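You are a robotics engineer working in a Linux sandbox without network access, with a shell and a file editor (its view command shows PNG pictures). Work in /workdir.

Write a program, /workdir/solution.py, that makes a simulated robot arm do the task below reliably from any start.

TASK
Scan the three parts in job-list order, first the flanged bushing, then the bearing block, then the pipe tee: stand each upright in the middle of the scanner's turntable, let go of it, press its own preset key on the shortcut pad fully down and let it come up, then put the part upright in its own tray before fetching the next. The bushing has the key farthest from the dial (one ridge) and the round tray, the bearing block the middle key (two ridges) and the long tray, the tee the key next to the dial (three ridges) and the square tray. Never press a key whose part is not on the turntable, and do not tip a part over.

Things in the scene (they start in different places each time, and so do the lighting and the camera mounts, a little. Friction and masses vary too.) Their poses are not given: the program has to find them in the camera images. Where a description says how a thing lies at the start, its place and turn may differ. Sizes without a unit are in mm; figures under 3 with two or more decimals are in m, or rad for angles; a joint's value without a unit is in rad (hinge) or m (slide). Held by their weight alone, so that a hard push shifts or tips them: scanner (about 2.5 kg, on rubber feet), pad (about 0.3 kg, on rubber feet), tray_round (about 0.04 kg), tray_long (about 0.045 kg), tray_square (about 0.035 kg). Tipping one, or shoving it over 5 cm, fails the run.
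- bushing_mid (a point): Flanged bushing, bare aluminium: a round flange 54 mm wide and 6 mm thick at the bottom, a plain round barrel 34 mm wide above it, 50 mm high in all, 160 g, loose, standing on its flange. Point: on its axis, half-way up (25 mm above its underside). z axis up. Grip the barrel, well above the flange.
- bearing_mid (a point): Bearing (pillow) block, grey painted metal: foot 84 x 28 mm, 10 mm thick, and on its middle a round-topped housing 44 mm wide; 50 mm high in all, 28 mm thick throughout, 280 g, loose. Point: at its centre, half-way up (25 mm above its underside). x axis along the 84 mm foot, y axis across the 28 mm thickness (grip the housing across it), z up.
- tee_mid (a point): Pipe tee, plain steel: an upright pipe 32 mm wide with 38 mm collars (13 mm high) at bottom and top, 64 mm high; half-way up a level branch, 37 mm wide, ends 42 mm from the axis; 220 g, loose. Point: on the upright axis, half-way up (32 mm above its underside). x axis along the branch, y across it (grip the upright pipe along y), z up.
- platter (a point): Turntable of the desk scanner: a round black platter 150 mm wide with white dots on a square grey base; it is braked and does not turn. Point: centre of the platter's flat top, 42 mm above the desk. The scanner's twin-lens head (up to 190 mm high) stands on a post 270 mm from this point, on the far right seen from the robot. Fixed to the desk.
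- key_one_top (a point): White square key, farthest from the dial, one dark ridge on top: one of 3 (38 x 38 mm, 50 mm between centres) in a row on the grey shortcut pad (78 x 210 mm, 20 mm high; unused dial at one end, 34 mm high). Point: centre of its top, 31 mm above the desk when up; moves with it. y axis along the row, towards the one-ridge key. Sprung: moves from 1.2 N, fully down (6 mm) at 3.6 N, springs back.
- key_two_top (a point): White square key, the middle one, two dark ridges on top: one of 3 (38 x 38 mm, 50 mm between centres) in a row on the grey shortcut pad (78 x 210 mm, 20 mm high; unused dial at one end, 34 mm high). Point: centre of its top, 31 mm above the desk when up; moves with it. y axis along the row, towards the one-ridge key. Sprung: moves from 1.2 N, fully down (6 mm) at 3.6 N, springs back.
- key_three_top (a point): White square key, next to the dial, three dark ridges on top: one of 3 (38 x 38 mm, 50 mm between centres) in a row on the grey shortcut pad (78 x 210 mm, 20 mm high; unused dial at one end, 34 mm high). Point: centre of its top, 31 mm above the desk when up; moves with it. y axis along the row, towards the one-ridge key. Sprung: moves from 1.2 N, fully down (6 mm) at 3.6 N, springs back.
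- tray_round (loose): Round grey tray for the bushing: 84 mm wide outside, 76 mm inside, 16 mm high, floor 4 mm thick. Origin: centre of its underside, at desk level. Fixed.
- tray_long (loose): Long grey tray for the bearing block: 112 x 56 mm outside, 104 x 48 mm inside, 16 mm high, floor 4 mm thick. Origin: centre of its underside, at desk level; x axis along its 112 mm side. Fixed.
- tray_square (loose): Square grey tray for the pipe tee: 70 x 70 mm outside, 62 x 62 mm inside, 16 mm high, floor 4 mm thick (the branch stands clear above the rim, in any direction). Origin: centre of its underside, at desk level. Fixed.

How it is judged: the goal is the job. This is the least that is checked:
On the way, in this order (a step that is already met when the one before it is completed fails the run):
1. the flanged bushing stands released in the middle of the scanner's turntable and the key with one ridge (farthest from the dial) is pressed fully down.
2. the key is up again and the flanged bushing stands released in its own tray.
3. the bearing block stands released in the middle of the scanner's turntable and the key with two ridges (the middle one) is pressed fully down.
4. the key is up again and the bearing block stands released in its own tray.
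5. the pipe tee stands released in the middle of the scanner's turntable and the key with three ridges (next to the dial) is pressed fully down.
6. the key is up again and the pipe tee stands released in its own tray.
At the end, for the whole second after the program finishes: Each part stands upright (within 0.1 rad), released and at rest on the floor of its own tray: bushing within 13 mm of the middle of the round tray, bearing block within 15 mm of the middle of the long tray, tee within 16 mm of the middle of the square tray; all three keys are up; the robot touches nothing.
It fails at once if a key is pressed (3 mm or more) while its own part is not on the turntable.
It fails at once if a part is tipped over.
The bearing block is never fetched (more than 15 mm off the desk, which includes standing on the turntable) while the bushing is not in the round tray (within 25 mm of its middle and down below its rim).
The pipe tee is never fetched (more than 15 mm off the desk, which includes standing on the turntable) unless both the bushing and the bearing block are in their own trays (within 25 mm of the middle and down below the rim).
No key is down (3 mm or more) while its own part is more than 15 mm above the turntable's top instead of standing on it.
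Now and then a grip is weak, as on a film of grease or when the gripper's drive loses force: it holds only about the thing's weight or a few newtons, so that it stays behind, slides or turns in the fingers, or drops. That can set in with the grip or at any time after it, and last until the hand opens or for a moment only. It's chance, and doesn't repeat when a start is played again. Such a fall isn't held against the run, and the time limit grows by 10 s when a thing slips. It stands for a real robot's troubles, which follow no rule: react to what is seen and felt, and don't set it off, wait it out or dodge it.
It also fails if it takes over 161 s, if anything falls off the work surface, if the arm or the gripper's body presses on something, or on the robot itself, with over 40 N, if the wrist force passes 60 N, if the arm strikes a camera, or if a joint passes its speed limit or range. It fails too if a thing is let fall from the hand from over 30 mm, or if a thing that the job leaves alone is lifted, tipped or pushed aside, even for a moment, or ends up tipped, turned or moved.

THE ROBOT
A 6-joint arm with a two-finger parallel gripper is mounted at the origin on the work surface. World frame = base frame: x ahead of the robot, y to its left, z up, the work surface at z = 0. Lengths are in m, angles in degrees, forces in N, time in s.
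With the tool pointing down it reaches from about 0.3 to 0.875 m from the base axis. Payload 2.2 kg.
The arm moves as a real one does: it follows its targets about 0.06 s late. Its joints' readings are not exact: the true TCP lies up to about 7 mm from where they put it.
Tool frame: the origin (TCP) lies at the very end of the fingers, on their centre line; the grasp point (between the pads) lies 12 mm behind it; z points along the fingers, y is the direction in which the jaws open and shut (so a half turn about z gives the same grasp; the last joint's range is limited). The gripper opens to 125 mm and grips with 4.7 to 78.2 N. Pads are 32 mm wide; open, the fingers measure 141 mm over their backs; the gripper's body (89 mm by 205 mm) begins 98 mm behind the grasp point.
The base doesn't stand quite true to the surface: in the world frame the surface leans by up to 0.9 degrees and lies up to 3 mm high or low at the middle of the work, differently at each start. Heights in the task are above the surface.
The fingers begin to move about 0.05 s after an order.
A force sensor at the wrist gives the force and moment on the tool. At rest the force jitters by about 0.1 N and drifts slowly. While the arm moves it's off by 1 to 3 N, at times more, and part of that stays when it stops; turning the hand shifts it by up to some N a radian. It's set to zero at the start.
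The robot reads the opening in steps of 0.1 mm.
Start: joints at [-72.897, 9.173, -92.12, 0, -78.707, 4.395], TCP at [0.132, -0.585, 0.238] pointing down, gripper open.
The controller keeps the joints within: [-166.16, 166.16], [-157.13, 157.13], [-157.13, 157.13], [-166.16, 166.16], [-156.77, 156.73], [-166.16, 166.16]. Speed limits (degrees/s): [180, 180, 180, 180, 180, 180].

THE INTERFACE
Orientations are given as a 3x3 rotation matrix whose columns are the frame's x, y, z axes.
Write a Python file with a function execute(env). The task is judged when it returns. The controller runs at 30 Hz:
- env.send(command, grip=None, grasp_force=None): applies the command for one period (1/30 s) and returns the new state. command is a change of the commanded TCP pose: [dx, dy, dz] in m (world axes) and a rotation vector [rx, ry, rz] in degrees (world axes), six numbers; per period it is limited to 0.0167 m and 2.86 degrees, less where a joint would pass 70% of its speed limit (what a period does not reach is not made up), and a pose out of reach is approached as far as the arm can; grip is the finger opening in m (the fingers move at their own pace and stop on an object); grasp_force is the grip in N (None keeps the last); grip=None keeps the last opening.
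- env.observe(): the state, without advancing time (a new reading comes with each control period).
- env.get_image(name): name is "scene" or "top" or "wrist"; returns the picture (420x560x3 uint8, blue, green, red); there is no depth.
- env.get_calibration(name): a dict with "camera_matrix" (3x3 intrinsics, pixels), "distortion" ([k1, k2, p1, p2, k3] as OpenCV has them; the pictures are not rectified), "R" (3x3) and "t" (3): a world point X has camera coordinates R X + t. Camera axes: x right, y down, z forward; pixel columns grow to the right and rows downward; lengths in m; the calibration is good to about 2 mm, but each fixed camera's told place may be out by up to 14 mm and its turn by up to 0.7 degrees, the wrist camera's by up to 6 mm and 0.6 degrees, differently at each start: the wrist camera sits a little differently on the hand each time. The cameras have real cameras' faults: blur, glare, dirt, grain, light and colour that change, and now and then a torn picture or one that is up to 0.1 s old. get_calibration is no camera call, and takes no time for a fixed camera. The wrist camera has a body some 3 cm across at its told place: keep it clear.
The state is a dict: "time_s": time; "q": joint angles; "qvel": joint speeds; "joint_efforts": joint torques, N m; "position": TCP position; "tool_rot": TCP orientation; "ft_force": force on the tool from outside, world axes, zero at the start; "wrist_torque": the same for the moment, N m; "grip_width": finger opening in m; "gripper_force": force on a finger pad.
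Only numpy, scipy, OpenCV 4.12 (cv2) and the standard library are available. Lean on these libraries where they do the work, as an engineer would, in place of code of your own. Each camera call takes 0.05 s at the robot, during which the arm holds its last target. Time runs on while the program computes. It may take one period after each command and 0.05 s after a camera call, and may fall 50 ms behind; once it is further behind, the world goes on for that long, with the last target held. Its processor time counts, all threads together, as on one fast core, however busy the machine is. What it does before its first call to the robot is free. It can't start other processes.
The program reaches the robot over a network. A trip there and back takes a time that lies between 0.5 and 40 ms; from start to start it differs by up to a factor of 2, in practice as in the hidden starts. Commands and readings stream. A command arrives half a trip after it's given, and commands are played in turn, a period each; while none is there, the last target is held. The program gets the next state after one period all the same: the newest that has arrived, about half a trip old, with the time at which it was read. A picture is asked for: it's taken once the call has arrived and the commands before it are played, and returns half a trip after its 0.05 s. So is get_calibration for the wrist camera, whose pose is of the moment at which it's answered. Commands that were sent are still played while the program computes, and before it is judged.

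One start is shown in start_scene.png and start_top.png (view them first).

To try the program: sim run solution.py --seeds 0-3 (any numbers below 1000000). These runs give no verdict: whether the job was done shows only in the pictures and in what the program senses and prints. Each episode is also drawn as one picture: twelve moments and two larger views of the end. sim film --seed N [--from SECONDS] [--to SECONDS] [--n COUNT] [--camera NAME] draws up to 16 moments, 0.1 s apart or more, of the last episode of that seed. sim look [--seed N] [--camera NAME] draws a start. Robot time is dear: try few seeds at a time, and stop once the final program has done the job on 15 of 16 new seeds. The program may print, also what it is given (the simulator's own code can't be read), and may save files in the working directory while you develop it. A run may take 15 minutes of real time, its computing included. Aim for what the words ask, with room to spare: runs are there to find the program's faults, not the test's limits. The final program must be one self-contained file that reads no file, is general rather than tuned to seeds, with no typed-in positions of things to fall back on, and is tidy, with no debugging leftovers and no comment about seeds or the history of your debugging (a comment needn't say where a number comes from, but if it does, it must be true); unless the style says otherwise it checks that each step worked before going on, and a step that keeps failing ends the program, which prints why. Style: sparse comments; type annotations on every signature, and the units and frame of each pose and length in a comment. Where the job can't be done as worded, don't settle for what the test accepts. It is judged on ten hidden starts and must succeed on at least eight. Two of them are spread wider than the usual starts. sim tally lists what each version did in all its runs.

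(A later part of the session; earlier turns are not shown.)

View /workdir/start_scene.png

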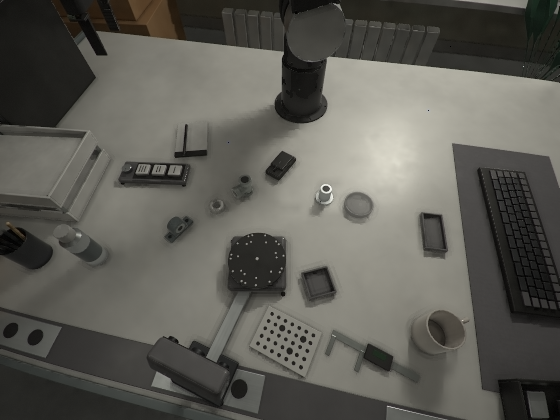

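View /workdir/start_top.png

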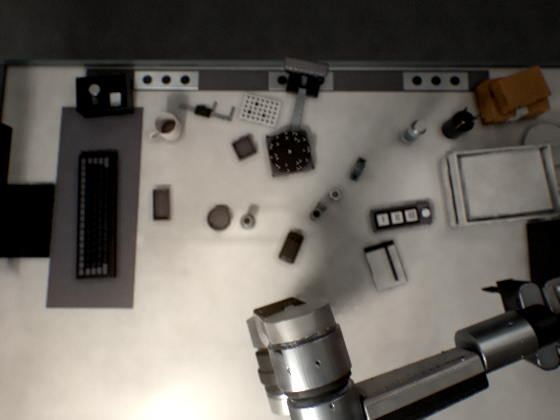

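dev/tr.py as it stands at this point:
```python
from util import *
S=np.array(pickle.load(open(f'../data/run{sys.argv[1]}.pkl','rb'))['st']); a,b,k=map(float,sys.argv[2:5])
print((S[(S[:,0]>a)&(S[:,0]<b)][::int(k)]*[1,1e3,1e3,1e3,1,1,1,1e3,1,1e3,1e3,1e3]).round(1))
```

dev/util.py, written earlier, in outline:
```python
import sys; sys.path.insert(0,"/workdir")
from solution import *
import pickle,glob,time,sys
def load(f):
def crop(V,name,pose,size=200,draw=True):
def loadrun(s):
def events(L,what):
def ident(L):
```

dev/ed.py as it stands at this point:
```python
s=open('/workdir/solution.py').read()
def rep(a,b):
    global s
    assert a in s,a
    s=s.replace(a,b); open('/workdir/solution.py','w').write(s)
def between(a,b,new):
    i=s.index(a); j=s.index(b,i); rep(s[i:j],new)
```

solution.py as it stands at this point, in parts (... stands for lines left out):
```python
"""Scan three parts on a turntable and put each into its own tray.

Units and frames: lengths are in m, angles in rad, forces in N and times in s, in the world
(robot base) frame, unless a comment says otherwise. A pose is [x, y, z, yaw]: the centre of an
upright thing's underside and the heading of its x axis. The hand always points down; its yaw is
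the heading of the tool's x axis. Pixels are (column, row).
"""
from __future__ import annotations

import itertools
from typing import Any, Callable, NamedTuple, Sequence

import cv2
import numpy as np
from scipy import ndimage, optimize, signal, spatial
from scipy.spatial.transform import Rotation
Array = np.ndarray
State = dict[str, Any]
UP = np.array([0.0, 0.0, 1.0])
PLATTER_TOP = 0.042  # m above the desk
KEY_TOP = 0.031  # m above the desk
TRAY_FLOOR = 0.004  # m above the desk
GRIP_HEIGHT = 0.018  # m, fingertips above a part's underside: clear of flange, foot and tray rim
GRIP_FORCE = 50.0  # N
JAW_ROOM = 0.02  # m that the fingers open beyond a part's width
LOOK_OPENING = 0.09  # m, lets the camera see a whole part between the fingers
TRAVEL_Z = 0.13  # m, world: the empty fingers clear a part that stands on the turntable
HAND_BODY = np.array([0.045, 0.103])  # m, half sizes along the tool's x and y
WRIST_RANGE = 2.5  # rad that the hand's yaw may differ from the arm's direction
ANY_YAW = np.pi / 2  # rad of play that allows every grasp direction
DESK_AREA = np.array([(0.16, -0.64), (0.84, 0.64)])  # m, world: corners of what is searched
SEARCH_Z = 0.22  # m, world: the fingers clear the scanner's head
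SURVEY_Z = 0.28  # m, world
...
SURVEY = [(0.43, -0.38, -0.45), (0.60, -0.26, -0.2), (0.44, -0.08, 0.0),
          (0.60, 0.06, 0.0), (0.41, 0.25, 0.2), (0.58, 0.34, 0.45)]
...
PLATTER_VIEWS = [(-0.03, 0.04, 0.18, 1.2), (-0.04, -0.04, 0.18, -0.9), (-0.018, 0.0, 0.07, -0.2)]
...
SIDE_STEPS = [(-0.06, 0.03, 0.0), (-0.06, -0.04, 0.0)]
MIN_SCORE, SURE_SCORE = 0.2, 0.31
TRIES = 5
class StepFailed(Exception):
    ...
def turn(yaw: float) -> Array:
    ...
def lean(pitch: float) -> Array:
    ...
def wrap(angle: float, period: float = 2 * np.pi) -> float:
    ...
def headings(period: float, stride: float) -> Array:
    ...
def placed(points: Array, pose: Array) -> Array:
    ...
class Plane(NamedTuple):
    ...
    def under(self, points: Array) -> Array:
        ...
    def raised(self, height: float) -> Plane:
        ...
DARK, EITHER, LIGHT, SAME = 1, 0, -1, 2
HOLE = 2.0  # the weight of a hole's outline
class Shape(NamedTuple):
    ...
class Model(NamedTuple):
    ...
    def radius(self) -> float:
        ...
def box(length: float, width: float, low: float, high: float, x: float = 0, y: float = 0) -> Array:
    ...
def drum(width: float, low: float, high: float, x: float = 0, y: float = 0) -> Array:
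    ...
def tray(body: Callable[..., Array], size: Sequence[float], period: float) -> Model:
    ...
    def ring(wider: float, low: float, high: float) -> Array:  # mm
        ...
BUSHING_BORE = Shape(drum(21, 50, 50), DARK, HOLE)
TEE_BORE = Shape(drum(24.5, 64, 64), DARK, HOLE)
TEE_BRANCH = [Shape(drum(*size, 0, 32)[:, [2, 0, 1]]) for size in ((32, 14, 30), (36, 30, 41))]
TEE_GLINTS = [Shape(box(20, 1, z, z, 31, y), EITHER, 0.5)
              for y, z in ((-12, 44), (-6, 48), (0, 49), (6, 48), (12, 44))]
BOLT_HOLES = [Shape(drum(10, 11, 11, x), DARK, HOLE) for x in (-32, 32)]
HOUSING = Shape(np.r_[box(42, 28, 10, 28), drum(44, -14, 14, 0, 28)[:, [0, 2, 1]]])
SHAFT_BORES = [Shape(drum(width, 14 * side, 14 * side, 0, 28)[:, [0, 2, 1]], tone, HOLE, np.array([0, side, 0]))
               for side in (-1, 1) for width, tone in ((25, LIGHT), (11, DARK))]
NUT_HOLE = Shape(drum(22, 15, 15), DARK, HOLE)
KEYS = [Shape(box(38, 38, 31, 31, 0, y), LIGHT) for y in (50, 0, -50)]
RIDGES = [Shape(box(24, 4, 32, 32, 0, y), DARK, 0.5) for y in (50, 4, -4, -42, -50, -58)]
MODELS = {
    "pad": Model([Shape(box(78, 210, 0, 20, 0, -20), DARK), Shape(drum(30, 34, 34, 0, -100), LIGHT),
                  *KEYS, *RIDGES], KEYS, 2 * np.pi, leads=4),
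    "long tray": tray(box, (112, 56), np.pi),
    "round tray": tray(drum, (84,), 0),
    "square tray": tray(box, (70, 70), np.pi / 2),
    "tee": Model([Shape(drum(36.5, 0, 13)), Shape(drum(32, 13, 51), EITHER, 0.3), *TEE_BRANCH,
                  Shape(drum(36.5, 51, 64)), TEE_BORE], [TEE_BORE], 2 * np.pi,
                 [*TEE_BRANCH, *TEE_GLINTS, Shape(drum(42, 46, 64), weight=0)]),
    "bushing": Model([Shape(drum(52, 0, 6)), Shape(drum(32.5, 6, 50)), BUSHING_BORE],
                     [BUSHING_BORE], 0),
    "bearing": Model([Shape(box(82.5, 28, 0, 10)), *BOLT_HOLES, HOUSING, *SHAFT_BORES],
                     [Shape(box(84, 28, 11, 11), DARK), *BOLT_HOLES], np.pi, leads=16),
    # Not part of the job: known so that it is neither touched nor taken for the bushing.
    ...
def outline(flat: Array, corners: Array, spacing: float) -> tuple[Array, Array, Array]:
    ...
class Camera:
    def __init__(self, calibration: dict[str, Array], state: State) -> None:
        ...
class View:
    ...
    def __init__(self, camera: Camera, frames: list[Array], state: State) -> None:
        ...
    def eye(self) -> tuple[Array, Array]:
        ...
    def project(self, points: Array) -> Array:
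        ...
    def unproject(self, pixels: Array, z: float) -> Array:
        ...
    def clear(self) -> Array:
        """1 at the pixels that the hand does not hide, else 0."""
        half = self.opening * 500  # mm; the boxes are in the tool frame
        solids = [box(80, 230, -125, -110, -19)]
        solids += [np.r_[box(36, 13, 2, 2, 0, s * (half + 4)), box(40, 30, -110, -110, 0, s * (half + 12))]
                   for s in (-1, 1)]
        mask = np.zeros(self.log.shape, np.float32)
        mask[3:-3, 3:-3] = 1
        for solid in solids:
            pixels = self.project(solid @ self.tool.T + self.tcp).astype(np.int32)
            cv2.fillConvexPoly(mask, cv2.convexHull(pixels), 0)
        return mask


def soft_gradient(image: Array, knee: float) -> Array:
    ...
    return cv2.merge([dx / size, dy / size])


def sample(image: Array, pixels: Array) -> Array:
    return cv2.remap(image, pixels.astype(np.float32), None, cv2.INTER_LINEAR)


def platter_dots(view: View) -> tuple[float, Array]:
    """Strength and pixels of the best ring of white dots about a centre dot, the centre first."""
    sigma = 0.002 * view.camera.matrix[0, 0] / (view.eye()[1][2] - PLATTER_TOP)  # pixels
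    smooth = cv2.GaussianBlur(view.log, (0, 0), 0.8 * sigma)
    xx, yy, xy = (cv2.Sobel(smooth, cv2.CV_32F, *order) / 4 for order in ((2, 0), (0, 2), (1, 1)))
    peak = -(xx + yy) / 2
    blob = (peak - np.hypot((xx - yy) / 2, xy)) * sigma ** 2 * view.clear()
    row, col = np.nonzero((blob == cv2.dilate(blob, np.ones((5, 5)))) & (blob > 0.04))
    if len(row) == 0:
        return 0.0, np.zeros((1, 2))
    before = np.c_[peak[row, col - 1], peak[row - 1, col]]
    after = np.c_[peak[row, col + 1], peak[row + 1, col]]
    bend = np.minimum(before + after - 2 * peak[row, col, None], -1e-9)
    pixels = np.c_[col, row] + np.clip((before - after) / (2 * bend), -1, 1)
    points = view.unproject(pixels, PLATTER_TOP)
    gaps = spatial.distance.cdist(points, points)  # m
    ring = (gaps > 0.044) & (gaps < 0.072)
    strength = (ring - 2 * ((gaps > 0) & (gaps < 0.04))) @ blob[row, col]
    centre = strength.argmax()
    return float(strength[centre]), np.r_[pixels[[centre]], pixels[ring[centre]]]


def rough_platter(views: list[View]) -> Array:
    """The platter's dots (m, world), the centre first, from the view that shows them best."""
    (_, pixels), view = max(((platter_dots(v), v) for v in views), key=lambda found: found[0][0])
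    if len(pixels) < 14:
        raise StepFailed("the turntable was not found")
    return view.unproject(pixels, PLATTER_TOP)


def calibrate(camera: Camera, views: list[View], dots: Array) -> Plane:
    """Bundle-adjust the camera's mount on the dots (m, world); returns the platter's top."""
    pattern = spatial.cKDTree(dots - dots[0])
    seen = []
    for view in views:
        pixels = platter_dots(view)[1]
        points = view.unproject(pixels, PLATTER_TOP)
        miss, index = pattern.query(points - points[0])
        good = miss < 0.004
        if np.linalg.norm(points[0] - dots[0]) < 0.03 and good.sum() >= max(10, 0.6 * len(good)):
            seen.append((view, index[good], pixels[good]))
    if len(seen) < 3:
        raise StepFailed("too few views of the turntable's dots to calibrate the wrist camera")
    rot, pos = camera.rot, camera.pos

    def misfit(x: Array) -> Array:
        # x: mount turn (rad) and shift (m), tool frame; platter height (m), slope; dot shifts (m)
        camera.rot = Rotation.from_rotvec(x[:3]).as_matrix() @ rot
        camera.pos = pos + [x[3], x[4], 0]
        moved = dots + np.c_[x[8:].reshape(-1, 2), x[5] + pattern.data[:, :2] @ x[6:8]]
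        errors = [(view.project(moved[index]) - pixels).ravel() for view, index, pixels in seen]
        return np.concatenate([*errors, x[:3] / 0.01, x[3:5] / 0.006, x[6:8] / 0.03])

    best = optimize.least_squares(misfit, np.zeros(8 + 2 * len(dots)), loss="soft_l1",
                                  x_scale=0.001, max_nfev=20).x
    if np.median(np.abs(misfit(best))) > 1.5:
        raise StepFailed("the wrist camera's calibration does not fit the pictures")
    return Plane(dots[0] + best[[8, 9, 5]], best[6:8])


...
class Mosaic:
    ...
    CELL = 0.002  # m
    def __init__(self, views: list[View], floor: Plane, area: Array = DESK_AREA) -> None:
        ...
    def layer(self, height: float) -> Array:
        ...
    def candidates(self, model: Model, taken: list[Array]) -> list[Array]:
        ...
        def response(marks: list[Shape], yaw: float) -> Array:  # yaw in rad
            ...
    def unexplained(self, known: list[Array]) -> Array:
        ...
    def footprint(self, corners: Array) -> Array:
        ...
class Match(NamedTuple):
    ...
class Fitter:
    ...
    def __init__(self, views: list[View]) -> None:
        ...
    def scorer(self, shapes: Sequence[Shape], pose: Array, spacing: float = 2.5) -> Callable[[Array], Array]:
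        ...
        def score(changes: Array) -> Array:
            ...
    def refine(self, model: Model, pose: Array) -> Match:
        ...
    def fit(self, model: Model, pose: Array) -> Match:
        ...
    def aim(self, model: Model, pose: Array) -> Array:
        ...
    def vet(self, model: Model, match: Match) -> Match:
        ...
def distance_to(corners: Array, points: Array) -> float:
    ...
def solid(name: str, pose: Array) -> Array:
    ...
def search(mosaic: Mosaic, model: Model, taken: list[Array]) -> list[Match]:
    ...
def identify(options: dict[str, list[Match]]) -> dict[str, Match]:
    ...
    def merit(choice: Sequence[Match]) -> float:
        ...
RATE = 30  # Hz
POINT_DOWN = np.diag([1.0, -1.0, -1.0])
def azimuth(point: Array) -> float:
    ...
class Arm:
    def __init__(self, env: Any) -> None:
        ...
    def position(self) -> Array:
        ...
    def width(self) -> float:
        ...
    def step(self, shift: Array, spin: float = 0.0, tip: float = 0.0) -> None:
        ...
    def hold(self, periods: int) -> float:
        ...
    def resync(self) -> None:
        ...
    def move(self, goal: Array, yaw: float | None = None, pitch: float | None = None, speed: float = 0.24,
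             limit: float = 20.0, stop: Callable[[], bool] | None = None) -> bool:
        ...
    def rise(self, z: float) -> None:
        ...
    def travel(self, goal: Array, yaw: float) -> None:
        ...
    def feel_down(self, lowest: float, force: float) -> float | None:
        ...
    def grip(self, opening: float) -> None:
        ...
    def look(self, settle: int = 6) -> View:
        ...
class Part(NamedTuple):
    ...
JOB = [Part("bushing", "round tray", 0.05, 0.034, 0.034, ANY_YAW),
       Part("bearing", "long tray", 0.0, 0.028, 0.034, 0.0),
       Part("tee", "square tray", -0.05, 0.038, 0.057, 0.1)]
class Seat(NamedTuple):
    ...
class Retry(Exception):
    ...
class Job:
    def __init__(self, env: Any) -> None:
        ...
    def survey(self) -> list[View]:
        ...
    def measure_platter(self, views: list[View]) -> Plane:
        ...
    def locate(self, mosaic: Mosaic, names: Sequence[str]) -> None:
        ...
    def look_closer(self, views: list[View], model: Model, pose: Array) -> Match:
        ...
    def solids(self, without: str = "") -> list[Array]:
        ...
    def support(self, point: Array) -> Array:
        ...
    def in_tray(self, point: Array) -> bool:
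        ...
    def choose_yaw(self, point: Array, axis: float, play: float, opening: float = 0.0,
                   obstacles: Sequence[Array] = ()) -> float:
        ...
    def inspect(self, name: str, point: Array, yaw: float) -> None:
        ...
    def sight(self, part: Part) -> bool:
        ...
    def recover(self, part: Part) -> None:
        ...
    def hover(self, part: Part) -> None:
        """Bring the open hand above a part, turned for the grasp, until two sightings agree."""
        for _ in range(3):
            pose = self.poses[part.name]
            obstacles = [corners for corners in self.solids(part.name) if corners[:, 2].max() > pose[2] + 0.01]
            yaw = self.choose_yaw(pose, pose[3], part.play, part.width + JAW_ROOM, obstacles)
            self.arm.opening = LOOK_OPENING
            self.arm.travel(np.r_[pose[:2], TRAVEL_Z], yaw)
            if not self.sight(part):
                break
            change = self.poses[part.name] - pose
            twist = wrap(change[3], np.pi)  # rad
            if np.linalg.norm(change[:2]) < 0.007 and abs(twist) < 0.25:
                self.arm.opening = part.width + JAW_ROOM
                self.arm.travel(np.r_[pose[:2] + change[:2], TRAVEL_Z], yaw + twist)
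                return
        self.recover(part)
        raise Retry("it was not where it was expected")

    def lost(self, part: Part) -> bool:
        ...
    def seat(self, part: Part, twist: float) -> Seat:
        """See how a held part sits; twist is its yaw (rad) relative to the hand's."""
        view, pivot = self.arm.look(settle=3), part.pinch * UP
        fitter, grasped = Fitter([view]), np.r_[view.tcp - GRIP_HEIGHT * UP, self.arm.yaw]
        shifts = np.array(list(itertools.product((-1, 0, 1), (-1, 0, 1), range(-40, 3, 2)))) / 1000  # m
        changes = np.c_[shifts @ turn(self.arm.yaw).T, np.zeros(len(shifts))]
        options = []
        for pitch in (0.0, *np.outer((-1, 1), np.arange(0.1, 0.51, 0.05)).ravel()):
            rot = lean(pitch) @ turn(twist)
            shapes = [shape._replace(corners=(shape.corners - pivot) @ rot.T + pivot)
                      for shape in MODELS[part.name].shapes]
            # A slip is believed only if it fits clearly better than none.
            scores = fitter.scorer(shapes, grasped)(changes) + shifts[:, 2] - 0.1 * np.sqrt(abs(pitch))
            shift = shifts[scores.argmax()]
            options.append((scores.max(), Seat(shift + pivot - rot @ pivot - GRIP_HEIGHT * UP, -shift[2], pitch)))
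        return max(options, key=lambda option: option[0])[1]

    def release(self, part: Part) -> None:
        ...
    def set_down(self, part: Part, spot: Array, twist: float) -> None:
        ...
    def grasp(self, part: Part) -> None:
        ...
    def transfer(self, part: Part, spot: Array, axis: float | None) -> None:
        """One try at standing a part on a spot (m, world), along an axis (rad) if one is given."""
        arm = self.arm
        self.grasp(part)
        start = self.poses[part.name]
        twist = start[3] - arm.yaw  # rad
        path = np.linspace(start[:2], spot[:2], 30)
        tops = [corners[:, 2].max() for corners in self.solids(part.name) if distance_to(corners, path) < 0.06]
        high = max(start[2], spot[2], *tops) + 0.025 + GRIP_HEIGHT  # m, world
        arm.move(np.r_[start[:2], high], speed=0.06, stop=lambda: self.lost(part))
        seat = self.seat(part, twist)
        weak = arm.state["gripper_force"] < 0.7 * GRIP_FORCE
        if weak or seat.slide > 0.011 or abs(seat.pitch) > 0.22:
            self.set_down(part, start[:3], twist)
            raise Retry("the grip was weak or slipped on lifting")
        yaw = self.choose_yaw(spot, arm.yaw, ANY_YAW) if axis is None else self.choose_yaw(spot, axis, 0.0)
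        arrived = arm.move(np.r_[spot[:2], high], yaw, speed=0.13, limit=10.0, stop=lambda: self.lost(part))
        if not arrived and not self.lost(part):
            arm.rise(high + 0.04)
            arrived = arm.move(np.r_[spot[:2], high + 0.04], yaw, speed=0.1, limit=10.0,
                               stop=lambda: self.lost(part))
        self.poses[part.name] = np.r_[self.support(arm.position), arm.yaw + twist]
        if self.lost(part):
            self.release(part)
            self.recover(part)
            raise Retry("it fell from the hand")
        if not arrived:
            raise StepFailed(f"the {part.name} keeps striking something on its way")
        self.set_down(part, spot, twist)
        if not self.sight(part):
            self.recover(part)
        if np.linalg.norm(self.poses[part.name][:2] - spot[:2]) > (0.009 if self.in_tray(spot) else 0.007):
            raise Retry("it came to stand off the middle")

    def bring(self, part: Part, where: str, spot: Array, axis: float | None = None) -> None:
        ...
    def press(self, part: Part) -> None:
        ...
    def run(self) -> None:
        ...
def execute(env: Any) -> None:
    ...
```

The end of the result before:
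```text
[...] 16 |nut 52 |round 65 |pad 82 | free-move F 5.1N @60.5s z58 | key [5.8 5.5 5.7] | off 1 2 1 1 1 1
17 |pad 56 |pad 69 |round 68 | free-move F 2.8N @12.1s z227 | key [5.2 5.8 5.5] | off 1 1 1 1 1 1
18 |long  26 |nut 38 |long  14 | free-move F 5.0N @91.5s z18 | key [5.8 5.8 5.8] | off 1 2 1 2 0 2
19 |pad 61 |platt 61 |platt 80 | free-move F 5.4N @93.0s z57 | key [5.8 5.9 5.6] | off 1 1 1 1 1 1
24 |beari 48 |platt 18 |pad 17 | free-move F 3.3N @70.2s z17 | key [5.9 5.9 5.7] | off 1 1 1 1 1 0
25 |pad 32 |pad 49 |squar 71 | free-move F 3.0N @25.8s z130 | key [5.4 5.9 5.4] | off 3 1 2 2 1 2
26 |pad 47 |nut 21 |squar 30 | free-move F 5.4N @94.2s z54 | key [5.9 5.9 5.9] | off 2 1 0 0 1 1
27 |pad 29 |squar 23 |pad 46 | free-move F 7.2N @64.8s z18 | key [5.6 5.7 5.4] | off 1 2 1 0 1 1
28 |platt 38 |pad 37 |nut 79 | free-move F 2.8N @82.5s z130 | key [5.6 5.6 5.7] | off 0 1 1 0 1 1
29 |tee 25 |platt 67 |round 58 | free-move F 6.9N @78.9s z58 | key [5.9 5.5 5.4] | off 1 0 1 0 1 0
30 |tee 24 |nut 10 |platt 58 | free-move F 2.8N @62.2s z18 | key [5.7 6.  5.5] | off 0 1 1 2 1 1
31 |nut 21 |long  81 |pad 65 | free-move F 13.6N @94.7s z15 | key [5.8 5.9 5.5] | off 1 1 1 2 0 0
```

```bash
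cd /workdir/dev; python3 tr.py 31 94.3 95.3 1; grep -A3 -B1 "grasp(tee" ../data/run31.txt | head -5; python3 tr.py 27 64.6 65.1 1; cat > t16.py <<'E'
from util import *
import copy
D=pickle.load(open('../data/s002.pkl','rb')); c0=Camera(D[0]['cal'],D[0]['st2']); O=[]
for s in range(32):
    L,V=loadrun(f'o{s}'); cam=V[0].camera; was=cam.pos.copy(); cam.rot,cam.pos=c0.rot,c0.pos.copy()
    P=calibrate(cam,V[:9],rough_platter(V[:6])); c,sl=eval(next(events(L,'calibrate'))[1].split('->')[1])
    O.append(np.r_[P.centre*1e3-c,P.slope*1e3-sl,(cam.pos-was)[:2]*1e3])
print(np.abs(O).max(0).round(1),np.abs(O).argmax(0),np.std(O,0).round(2))
E
python3 - <<'E'
from ed import *
rep('''def platter_dots(view: View) -> tuple[float, Array]:
    """Strength and pixels of the best ring of white dots about a centre dot, the centre first."""''','''def white_dots(view: View) -> tuple[Array, Array]:
    """Pixels and strengths of bright spots as large as the platter's dots."""''')
rep("return 0.0, np.zeros((1, 2))","return np.zeros((1, 2)), np.zeros(1)")
between("    pixels = np.c_[col, row] + np.clip","\n\ndef calibrate",'''    return np.c_[col, row] + np.clip((before - after) / (2 * bend), -1, 1), blob[row, col]


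def rough_platter(views: list[View]) -> Array:
    """The clearest ring of dots (m, world) about a centre dot, which comes first."""
    rings = []
    for view in views:
        pixels, strengths = white_dots(view)
        points = view.unproject(pixels, PLATTER_TOP)
        gaps = spatial.distance.cdist(points, points)  # m
        ring = (gaps > 0.044) & (gaps < 0.072)
        merit = (ring - 2 * ((gaps > 0) & (gaps < 0.04))) @ strengths
        rings.append((merit.max(), np.vstack([points[merit.argmax()], points[ring[merit.argmax()]]])))
    dots = max(rings, key=lambda found: found[0])[1]
    if len(dots) < 14:
        raise StepFailed("the turntable was not found")
    return dots
''')
between("        pixels = platter_dots(view)[1]","            seen.append",'''        pixels = white_dots(view)[0]
        points = view.unproject(pixels, PLATTER_TOP)
        shifts = (points[:, None] - dots).reshape(-1, 3)  # m; the true shift is the most frequent one
        shifts = np.vstack([np.zeros(3), shifts[np.linalg.norm(shifts, axis=1) < 0.025]])
        shift = shifts[(spatial.distance.cdist(shifts, shifts) < 0.0025).sum(axis=1).argmax()]
        miss, index = pattern.query(points - shift - dots[0])
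        good = miss < 0.003
        if good.sum() >= 12:
''')
rep("        for solid in solids:\n            pixels = self.project(solid @","        for corners in solids:\n            pixels = self.project(corners @")
rep("The hand always points down; its yaw is\nthe heading of the tool's x axis. Pixels","The hand points down; its yaw is the\nheading of the tool's x axis and its pitch a lean about the jaws' axis. Pixels")
rep("tone, HOLE, np.array([0, side, 0]))","tone, HOLE,\n                     facing=np.array([0, side, 0]))")
rep("obstacles = [corners for corners in self.solids(part.name) if corners[:, 2].max() > pose[2] + 0.01]","obstacles = [body for body in self.solids(part.name) if body[:, 2].max() > pose[2] + 0.01]")
rep("tops = [corners[:, 2].max() for corners in self.solids(part.name) if distance_to(corners, path) < 0.06]","tops = [body[:, 2].max() for body in self.solids(part.name) if distance_to(body, path) < 0.06]")
rep("            options.append((scores.max(), Seat(shift + pivot - rot @ pivot - GRIP_HEIGHT * UP, -shift[2], pitch)))","            base = shift + pivot - rot @ pivot - GRIP_HEIGHT * UP\n            options.append((scores.max(), Seat(base, -shift[2], pitch)))")
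E
python3 t16.py; sed -n '/^class Job/,$p' ../solution.py
```

```text
[[  94.3  579.4 -347.3   22.3   -0.1    0.3   -0.7   58.     0.    44.3   32.5  -22.8]
 [  94.3  579.4 -347.3   20.2    0.    -0.2   -1.3   58.     0.    37.1   27.6   -3. ]
 [  94.4  579.5 -347.3   18.5   -0.    -0.4   -0.8   58.     0.    24.8   17.1   14.5]
 [  94.4  579.5 -347.3   17.1   -0.4   -0.1   -1.2   58.     0.    26.5   36.2    1.4]
 [  94.4  579.6 -347.4   16.    -0.3   -0.1   -1.    58.     0.    35.3   42.2    9.6]
 [  94.5  579.6 -347.4   15.3   -0.6   -0.3   -1.1   58.     0.    45.7   27.2   12.3]
 [  94.5  579.7 -347.4   14.8   -0.5   -0.4   -1.    58.     0.    23.8   49.     4.8]
 [  94.5  579.8 -347.5   14.6   -0.4   -0.4   -0.8   58.     0.    29.    39.5    8.5]
 [  94.6  579.9 -347.5   14.6   -0.3   -0.4   -0.7   58.     0.    33.8   32.4   -1.2]
 [  94.6  580.  -347.6   14.7   -0.3   -0.3   -0.7   58.     0.    26.1   37.9    4.3]
 [  94.6  580.1 -347.7   14.8   -0.3   -0.3   -0.4   57.     0.    33.1   18.     1.3]
 [  94.7  580.2 -347.7   14.8   -0.2   -0.2   -0.3   52.     0.    17.     3.4   -7. ]
 [  94.7  580.1 -347.6   14.7   -0.4   -0.3   -0.4   44.9    0.    35.5   27.2  -13.8]
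 [  94.7  579.9 -347.6   14.7   -3.     2.3   12.2   37.    42.4  -31.7 -373.6   34.1]
 [  94.8  580.6 -347.9   15.1    1.3   -0.5   -1.8   36.6   47.8   70.1 -163.5   -3.2]
 [  94.8  580.5 -347.9   14.8   -0.5    0.1    6.    36.6   47.6  -36.9 -285.    -4.3]
 [  94.8  580.5 -347.8   14.9   -0.1   -0.5   -1.    36.6   47.7  -34.7  -39.3   -4.1]
 [  94.9  580.5 -347.8   14.9   -0.    -0.4    0.5   36.6   47.7   37.7 -121.2   -3. ]
 [  94.9  580.5 -347.8   14.9   -0.1   -0.3    0.9   36.6   47.7   66.9 -118.7   17.2]
 [  94.9  580.5 -347.8   14.9    0.    -0.4    0.3   36.6   47.7    6.1 -111.7    1.6]
 [  95.   580.5 -347.8   14.9    0.1   -0.3    0.8   36.6   47.7   19.  -119.5    4.9]
 [  95.   580.5 -347.8   14.9    0.    -0.2    0.8   36.6   47.7   10.  -165.6   -1.8]
 [  95.   580.5 -347.8   14.9    0.    -0.3    0.8   36.6   47.7   19.6 -149.5   -1.4]
 [  95.1  580.5 -347.8   14.9    0.2   -0.4    0.1   36.6   47.7  -20.  -143.6   11.4]
 [  95.1  580.2 -347.7   14.9    0.8   -1.1   -2.8   36.6   47.7  -74.5 -155.8    6.6]
 [  95.1  579.2 -347.1   15.1    0.    -0.4   -4.1   36.6   47.8   48.4   -1.8   10.2]
 [  95.2  577.9 -346.5   15.7   -1.3    0.1   -4.4   36.6   47.8  106.   134.    -1.4]
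 [  95.2  577.3 -346.1   17.    -1.3    0.3   -4.4   36.6   47.8  117.5  128.8   17.7]
 [  95.2  577.3 -346.1   19.    -0.6   -0.2   -4.2   36.6   47.8   61.4   46.9   -0.8]
 [  95.3  577.3 -346.2   21.5   -0.1   -0.2   -3.8   36.6   47.8   32.4    5.    -4.6]]
  92.6-  92.6 v31 fit([579.7, -347.3, -3.7, 4956.7]) -> 0.27@[579.7, -347.5, -3.7, 4817.1]
  89.7-  94.8 v31 grasp(tee) -> None
  96.0-  96.3 v32 seat(tee 6.2832) -> ([-1.0, 0.0, -22.0],0.0040,0.0000)
  99.3-  99.6 v33 seat(tee 6.2832) -> ([0.0, 0.0, -20.0],0.0020,0.0000)
 100.2- 101.1 v33 feel_down(0.0554 3.0000) -> 0.0600
[[  64.6  481.3  179.3   18.3   -0.5    0.7   -0.1   48.     0.    35.2   19.1    3.9]
 [  64.6  481.4  179.4   18.4   -0.4    0.6    0.2   46.9    0.    38.2   21.1   23.8]
 [  64.7  481.5  179.4   18.4   -0.3    0.8    0.1   42.     0.    55.4    3.8    2.3]
 [  64.7  481.4  179.4   18.3   -0.4    0.6   -0.1   34.9    0.    19.8   24.4   10.1]
 [  64.8  481.2  179.1   18.3   -1.2    0.2    6.7   27.9   51.8 -223.7   53.6   22.9]
 [  64.8  481.4  179.4   18.3    0.2    0.9    1.    27.9   49.9  187.7   51.8    8. ]
 [  64.8  481.4  179.4   18.3   -0.3    0.7    0.1   27.9   49.9  -15.7   22.8    3.2]
 [  64.8  481.4  179.4   18.3   -0.3    1.    -0.2   27.9   49.9  140.6   46.4    6.8]
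 [  64.9  481.4  179.4   18.3   -0.4    0.7    0.1   27.9   49.9   43.1   71.5    4.1]
 [  64.9  481.4  179.4   18.3   -0.2    0.6   -0.    27.9   49.9    7.5   57.3    8.2]
 [  65.   481.4  179.4   18.3   -0.2    0.8    0.4   27.9   49.9   67.7   42.2    8.4]
 [  65.   481.4  179.4   18.3   -0.2    0.8    0.8   27.9   49.9   89.4   51.     8.2]
 [  65.   481.4  179.4   18.3   -0.1    0.8    0.8   27.9   49.9   79.6   24.6   -4.6]
 [  65.   481.4  179.4   18.3   -0.1    0.9    0.9   27.9   49.9   86.8   52.8    3.5]
 [  65.1  481.4  179.4   18.3    0.     0.8   -0.4   27.9   49.9   85.5   -5.6    6.2]]
[2.5 2.4 1.3 8.1 5.8 2.  0.9] [20 15 24  0 15 25 11] [1.14 0.81 0.39 2.98 1.79 0.6  0.28]
class Job:
    def __init__(self, env: Any) -> None:
        self.arm = Arm(env)
        self.poses: dict[str, Array] = {}
        views = self.survey()
        self.platter = self.measure_platter(views)
        self.desk = self.platter.raised(-PLATTER_TOP)
        mosaic = Mosaic(views, self.desk)
        for names in (["pad"], [part.tray for part in JOB], ["nut", *(part.name for part in JOB)]):
            self.locate(mosaic, names)
        self.clutter = mosaic.unexplained(self.solids())
        if self.arm.target[2] > TRAVEL_Z + 0.02:  # come down where nothing tall stands
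            self.arm.travel(np.r_[self.platter.centre[:2], SEARCH_Z], 0.0)

    def survey(self) -> list[View]:
        views = []
        for x, y, yaw in SURVEY:
            self.arm.travel(np.array([x, y, SURVEY_Z]), yaw)
            views.append(self.arm.look())
        return views

    def measure_platter(self, views: list[View]) -> Plane:
        """Add views of the platter, calibrate the camera on it and feel the height of its top."""
        arm, dots = self.arm, rough_platter(views)
        for *offset, yaw in PLATTER_VIEWS:
            arm.travel(dots[0] + offset, yaw)
            views.append(arm.look())
        seen = calibrate(arm.camera, views, dots)
        arm.resync()
        arm.travel(seen.centre + 0.014 * UP, arm.yaw)
        felt = arm.feel_down(seen.centre[2] - 0.014, 2.5)
        arm.rise(TRAVEL_Z)
        if felt is None:
            raise StepFailed("the turntable was not felt where it was seen")
        arm.camera.pos[2] += seen.centre[2] - felt
        return seen.raised(felt - seen.centre[2])

    def locate(self, mosaic: Mosaic, names: Sequence[str]) -> None:
        """Find the poses of a group of similar things, looking closer where there is doubt."""
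        options = {name: search(mosaic, MODELS[name], self.solids()) for name in names}
        for name, rank in itertools.product(names, range(3)):
            best, found = identify(options)[name].score, options[name]
            contested = best < SURE_SCORE and found[max(rank, 1)].score > 0.72 * best
            if name != "nut" and (contested or best < MIN_SCORE):
                found[rank] = self.look_closer(mosaic.views, MODELS[name], found[rank].pose)
        for name, match in identify(options).items():
            if match.score >= MIN_SCORE:
                self.poses[name] = match.pose
            elif name != "nut":
                raise StepFailed(f"the {name} was not found")

    def look_closer(self, views: list[View], model: Model, pose: Array) -> Match:
        """Refit a pose with one more picture, taken above it, which counts double."""
        reach = np.linalg.norm(pose[:2])  # m
        station = pose[:2] * np.clip(reach - 0.04, 0.33, 0.66) / reach  # m, world
        self.arm.rise(SEARCH_Z)
        self.arm.travel(np.r_[station, SEARCH_Z], azimuth(station) / 2)
        close = self.arm.look()
        fitter = Fitter([*views, close, close])
        return fitter.vet(model, fitter.fit(model, pose))

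    def solids(self, without: str = "") -> list[Array]:
        """Corners (m, world) of the turntable and of each known thing but the named one."""
        things = [solid(name, pose) for name, pose in self.poses.items() if name != without]
        return [drum(190, 0, 42) + self.desk.centre, *things]

    def support(self, point: Array) -> Array:
        """The point (m, world) on the platter, a tray's floor or the desk below a point."""
        if np.linalg.norm(point[:2] - self.platter.centre[:2]) < 0.075:
            return self.platter.under(point)
        return self.desk.raised(TRAY_FLOOR if self.in_tray(point) else 0.0).under(point)

    def in_tray(self, point: Array) -> bool:
        """Whether a point (m, world) lies over any tray."""
        return any(distance_to(solid(part.tray, self.poses[part.tray]), point[None]) < 0 for part in JOB)

    def choose_yaw(self, point: Array, axis: float, play: float, opening: float = 0.0,
                   obstacles: Sequence[Array] = ()) -> float:
        """The hand's yaw (rad) at a point (m, world), within `play` (rad) of a grasp axis (rad).

        It keeps the fingers, at an opening (m), from the obstacles (m, world) and the hand's body
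        from clutter, which may be tall.
        """
        fingers = box(32, 1000 * opening + 20, 0, 0)
        fingers = np.r_[fingers, fingers * [0, 1, 1]]
        notches, options = int(play / 0.09), []
        for half_turns, off in itertools.product((-1, 0, 1), np.arange(-notches, notches + 1) * 0.09):
            yaw = wrap(axis, np.pi) + half_turns * np.pi + off
            if abs(yaw - azimuth(point)) > WRIST_RANGE:
                continue
            local = np.abs((self.clutter - point[:2]) @ turn(yaw)[:2, :2])
            under_body = np.clip((HAND_BODY + 0.03 - local).min(axis=1) / 0.03, 0, 1).sum()
            cost = 0.3 * abs(yaw - self.arm.yaw) + 0.15 * abs(yaw) + 0.3 * np.sqrt(under_body)
            cost += 2 * abs(off) if play < ANY_YAW else 0.0
            for corners in obstacles:
                gap = distance_to(corners, placed(fingers, np.r_[point[:3], yaw]))  # m
                cost += 4 * max(0.0, 1 - gap / 0.02) ** 2
            options.append((cost, yaw))
        return min(options)[1]

    def inspect(self, name: str, point: Array, yaw: float) -> None:
        """Refine the pose of a tray or the pad, looking from above a point (m, world) at a yaw (rad)."""
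        self.arm.opening = 0.0
        for offset in ((0, 0, 0), (0, 0.07, 0.04), (0, -0.07, 0.04)):  # m, axes of the hand's yaw
            self.arm.travel(np.r_[point[:2], TRAVEL_Z] + turn(yaw) @ offset, yaw)
            match = Fitter([self.arm.look()]).refine(MODELS[name], self.poses[name])
            if match.score >= MIN_SCORE:
                self.poses[name] = match.pose
                return
        raise StepFailed(f"the {name} is not where it was first seen")

    def sight(self, part: Part) -> bool:
        """Update a part's pose from a picture taken above it; False if it is not standing there."""
        arm, model, pose = self.arm, MODELS[part.name], self.poses[part.name]
        pose, above = np.r_[self.support(pose), pose[3]], arm.target
        if model.pointer and self.in_tray(pose):  # the tray's edges would mislead the pointer
            model = model._replace(pointer=(), period=0)
        match = Fitter([arm.look()]).fit(model, pose)
        for offset in SIDE_STEPS:
            if match.score >= MIN_SCORE + 0.06:
                break
            arm.travel(above + turn(arm.yaw) @ offset, arm.yaw)
            match = max(match, Fitter([arm.look()]).fit(model, pose), key=lambda m: m.score)
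        if match.score >= MIN_SCORE:
            self.poses[part.name] = match.pose
        return match.score >= MIN_SCORE

    def recover(self, part: Part) -> None:
        """Find a part again near where it was last known to be."""
        arm, last, views = self.arm, self.poses[part.name], []
        arm.opening = 0.0
        arm.rise(SEARCH_Z)
        for offset in ((-0.04, 0.07, 0), (-0.04, -0.05, 0), (0.03, 0.05, 0)):  # m, axes of the hand's yaw
            arm.travel(np.r_[last[:2] + (turn(arm.yaw) @ offset)[:2], SEARCH_Z], arm.yaw)
            views.append(arm.look())
        others = [solid(name, pose) for name, pose in self.poses.items()
                  if name != part.name and not name.endswith("tray")]
        model, area = MODELS[part.name], last[:2] + [[-0.16], [0.16]]  # m, world
        # Its holes are dark on any ground, which its outline is not.
        model = model._replace(marks=[mark for mark in model.marks if mark.weight == HOLE])
        matches = [match for floor in (self.desk.raised(TRAY_FLOOR / 2), self.platter)
                   for match in search(Mosaic(views, floor, area), model, others)
                   if match.score >= MIN_SCORE and abs(match.pose[2] - self.support(match.pose)[2]) < 0.01]
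        if not matches:
            raise StepFailed(f"the {part.name} was lost, or does not stand upright")
        self.poses[part.name] = max(matches, key=lambda match: match.score).pose

    def hover(self, part: Part) -> None:
        """Bring the open hand above a part, turned for the grasp, until two sightings agree."""
        for _ in range(3):
            pose = self.poses[part.name]
            obstacles = [body for body in self.solids(part.name) if body[:, 2].max() > pose[2] + 0.01]
            yaw = self.choose_yaw(pose, pose[3], part.play, part.width + JAW_ROOM, obstacles)
            self.arm.opening = LOOK_OPENING
            self.arm.travel(np.r_[pose[:2], TRAVEL_Z], yaw)
            if not self.sight(part):
                break
            change = self.poses[part.name] - pose
            twist = wrap(change[3], np.pi)  # rad
            if np.linalg.norm(change[:2]) < 0.007 and abs(twist) < 0.25:
                self.arm.opening = part.width + JAW_ROOM
                self.arm.travel(np.r_[pose[:2] + change[:2], TRAVEL_Z], yaw + twist)
                return
        self.recover(part)
        raise Retry("it was not where it was expected")

    def lost(self, part: Part) -> bool:
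        """Whether the fingers have closed further than the part allows."""
        return self.arm.width < part.width - 0.009

    def seat(self, part: Part, twist: float) -> Seat:
        """See how a held part sits; twist is its yaw (rad) relative to the hand's."""
        view, pivot = self.arm.look(settle=3), part.pinch * UP
        fitter, grasped = Fitter([view]), np.r_[view.tcp - GRIP_HEIGHT * UP, self.arm.yaw]
        shifts = np.array(list(itertools.product((-1, 0, 1), (-1, 0, 1), range(-40, 3, 2)))) / 1000  # m
        changes = np.c_[shifts @ turn(self.arm.yaw).T, np.zeros(len(shifts))]
        options = []
        for pitch in (0.0, *np.outer((-1, 1), np.arange(0.1, 0.51, 0.05)).ravel()):
            rot = lean(pitch) @ turn(twist)
            shapes = [shape._replace(corners=(shape.corners - pivot) @ rot.T + pivot)
                      for shape in MODELS[part.name].shapes]
            # A slip is believed only if it fits clearly better than none.
            scores = fitter.scorer(shapes, grasped)(changes) + shifts[:, 2] - 0.1 * np.sqrt(abs(pitch))
            shift = shifts[scores.argmax()]
            base = shift + pivot - rot @ pivot - GRIP_HEIGHT * UP
            options.append((scores.max(), Seat(base, -shift[2], pitch)))
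        return max(options, key=lambda option: option[0])[1]

    def release(self, part: Part) -> None:
        """Open the hand and raise it clear of the part."""
        self.arm.grip(max(self.arm.width, part.width + JAW_ROOM))
        self.arm.rise(TRAVEL_Z)
        self.arm.opening = LOOK_OPENING
        self.arm.travel(self.arm.target, self.arm.yaw)

    def set_down(self, part: Part, spot: Array, twist: float) -> None:
        """Stand a held part on the spot (m, world) below and let go; twist (rad) as in `seat`."""
        arm, high = self.arm, self.arm.target[2]
        for attempt in range(3):
            seat = self.seat(part, twist)
            if self.lost(part):
                break
            goal = spot - lean(-seat.pitch) @ seat.base  # the hand leans so that the part is upright
            arm.move(np.r_[goal[:2], high], pitch=-seat.pitch)
            near = np.r_[goal[:2], min(goal[2] + 0.008, high)]
            if arm.move(near, speed=0.07, limit=6.0, stop=lambda: self.lost(part)):
                arm.feel_down(spot[2] + GRIP_HEIGHT - 0.004, 3.0)
            arm.rise(arm.position[2])
            if self.lost(part) or arm.position[2] < goal[2] + 0.008 + 0.002 * attempt:
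                break
            arm.rise(high)
        else:
            raise StepFailed(f"the {part.name} keeps landing on something above its place")
        self.release(part)

    def grasp(self, part: Part) -> None:
        """Close the fingers on a standing part."""
        self.hover(part)
        if not self.arm.move(self.poses[part.name][:3] + GRIP_HEIGHT * UP, speed=0.08, limit=5.0):
            self.arm.rise(TRAVEL_Z)
            raise Retry("the hand met something on the way down")
        self.arm.grip(part.width - 0.013)
        if abs(self.arm.width - part.width) > 0.004:
            self.release(part)
            raise Retry("the fingers did not close on it squarely")

    def transfer(self, part: Part, spot: Array, axis: float | None) -> None:
        """One try at standing a part on a spot (m, world), along an axis (rad) if one is given."""
        arm = self.arm
        self.grasp(part)
        start = self.poses[part.name]
        twist = start[3] - arm.yaw  # rad
        path = np.linspace(start[:2], spot[:2], 30)
        tops = [body[:, 2].max() for body in self.solids(part.name) if distance_to(body, path) < 0.06]
        high = max(start[2], spot[2], *tops) + 0.025 + GRIP_HEIGHT  # m, world
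        arm.move(np.r_[start[:2], high], speed=0.06, stop=lambda: self.lost(part))
        seat = self.seat(part, twist)
        weak = arm.state["gripper_force"] < 0.7 * GRIP_FORCE
        if weak or seat.slide > 0.011 or abs(seat.pitch) > 0.22:
            self.set_down(part, start[:3], twist)
            raise Retry("the grip was weak or slipped on lifting")
        yaw = self.choose_yaw(spot, arm.yaw, ANY_YAW) if axis is None else self.choose_yaw(spot, axis, 0.0)
        arrived = arm.move(np.r_[spot[:2], high], yaw, speed=0.13, limit=10.0, stop=lambda: self.lost(part))
        if not arrived and not self.lost(part):
            arm.rise(high + 0.04)
            arrived = arm.move(np.r_[spot[:2], high + 0.04], yaw, speed=0.1, limit=10.0,
                               stop=lambda: self.lost(part))
        self.poses[part.name] = np.r_[self.support(arm.position), arm.yaw + twist]
        if self.lost(part):
            self.release(part)
            self.recover(part)
            raise Retry("it fell from the hand")
        if not arrived:
            raise StepFailed(f"the {part.name} keeps striking something on its way")
        self.set_down(part, spot, twist)
        if not self.sight(part):
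            self.recover(part)
        if np.linalg.norm(self.poses[part.name][:2] - spot[:2]) > (0.009 if self.in_tray(spot) else 0.007):
            raise Retry("it came to stand off the middle")

    def bring(self, part: Part, where: str, spot: Array, axis: float | None = None) -> None:
        """Stand a part on a spot (m, world), along an axis (rad) if given, trying again if need be."""
        for _ in range(TRIES):
            try:
                return self.transfer(part, spot, axis)
            except Retry as mishap:
                print(f"Taking the {part.name} to the {where}: {mishap}.")
        raise StepFailed(f"the {part.name} could not be brought to the {where}")

    def press(self, part: Part) -> None:
        """Press a part's key down to its stop and feel it come up again."""
        arm, offset = self.arm, np.array([0, part.key, 0])  # m, pad frame
        for _ in range(3):
            key = placed(offset, self.poses["pad"])
            yaw = self.choose_yaw(key, arm.yaw, ANY_YAW)
            self.inspect("pad", key - 0.018 * turn(yaw)[:, 0], yaw)
            key = self.desk.raised(KEY_TOP).under(placed(offset, self.poses["pad"]))
            arm.move(key + 0.008 * UP, limit=6.0)
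            top = arm.feel_down(key[2] - 0.01, 1.0)
            bottom = None if top is None else arm.feel_down(key[2] - 0.016, 5.0)
            worked = bottom is not None and top - bottom > 0.003
            if worked:
                arm.hold(8)
                arm.rise(bottom + 0.004)
                arm.hold(3)
                spring = arm.hold(4)  # N
                arm.rise(bottom + 0.012)
                arm.hold(3)
                worked = spring - arm.hold(4) > 0.5
            arm.rise(TRAVEL_Z)
            if worked:
                return
            print(f"The {part.name}'s key was not felt to go down and come up.")
        raise StepFailed(f"the {part.name}'s key could not be pressed")

    def run(self) -> None:
        for part in sorted(JOB, key=lambda part: -self.poses[part.tray][0]):
            pose = self.poses[part.tray]
            yaw = azimuth(pose) / 2
            self.inspect(part.tray, pose[:3] + turn(yaw) @ (-0.05, 0.0, 0.0), yaw)
        for part in JOB:
            self.bring(part, "turntable", self.platter.centre)
            self.press(part)
            pose = self.poses[part.tray]
            axis = pose[3] if part.tray == "long tray" else None
            self.bring(part, part.tray, pose[:3] + TRAY_FLOOR * UP, axis)


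def execute(env: Any) -> None:
    cv2.setNumThreads(1)
    try:
        Job(env).run()
        print("All three parts are scanned and in their trays.")
    except StepFailed as failure:
        print(f"Stopped: {failure}.")
```

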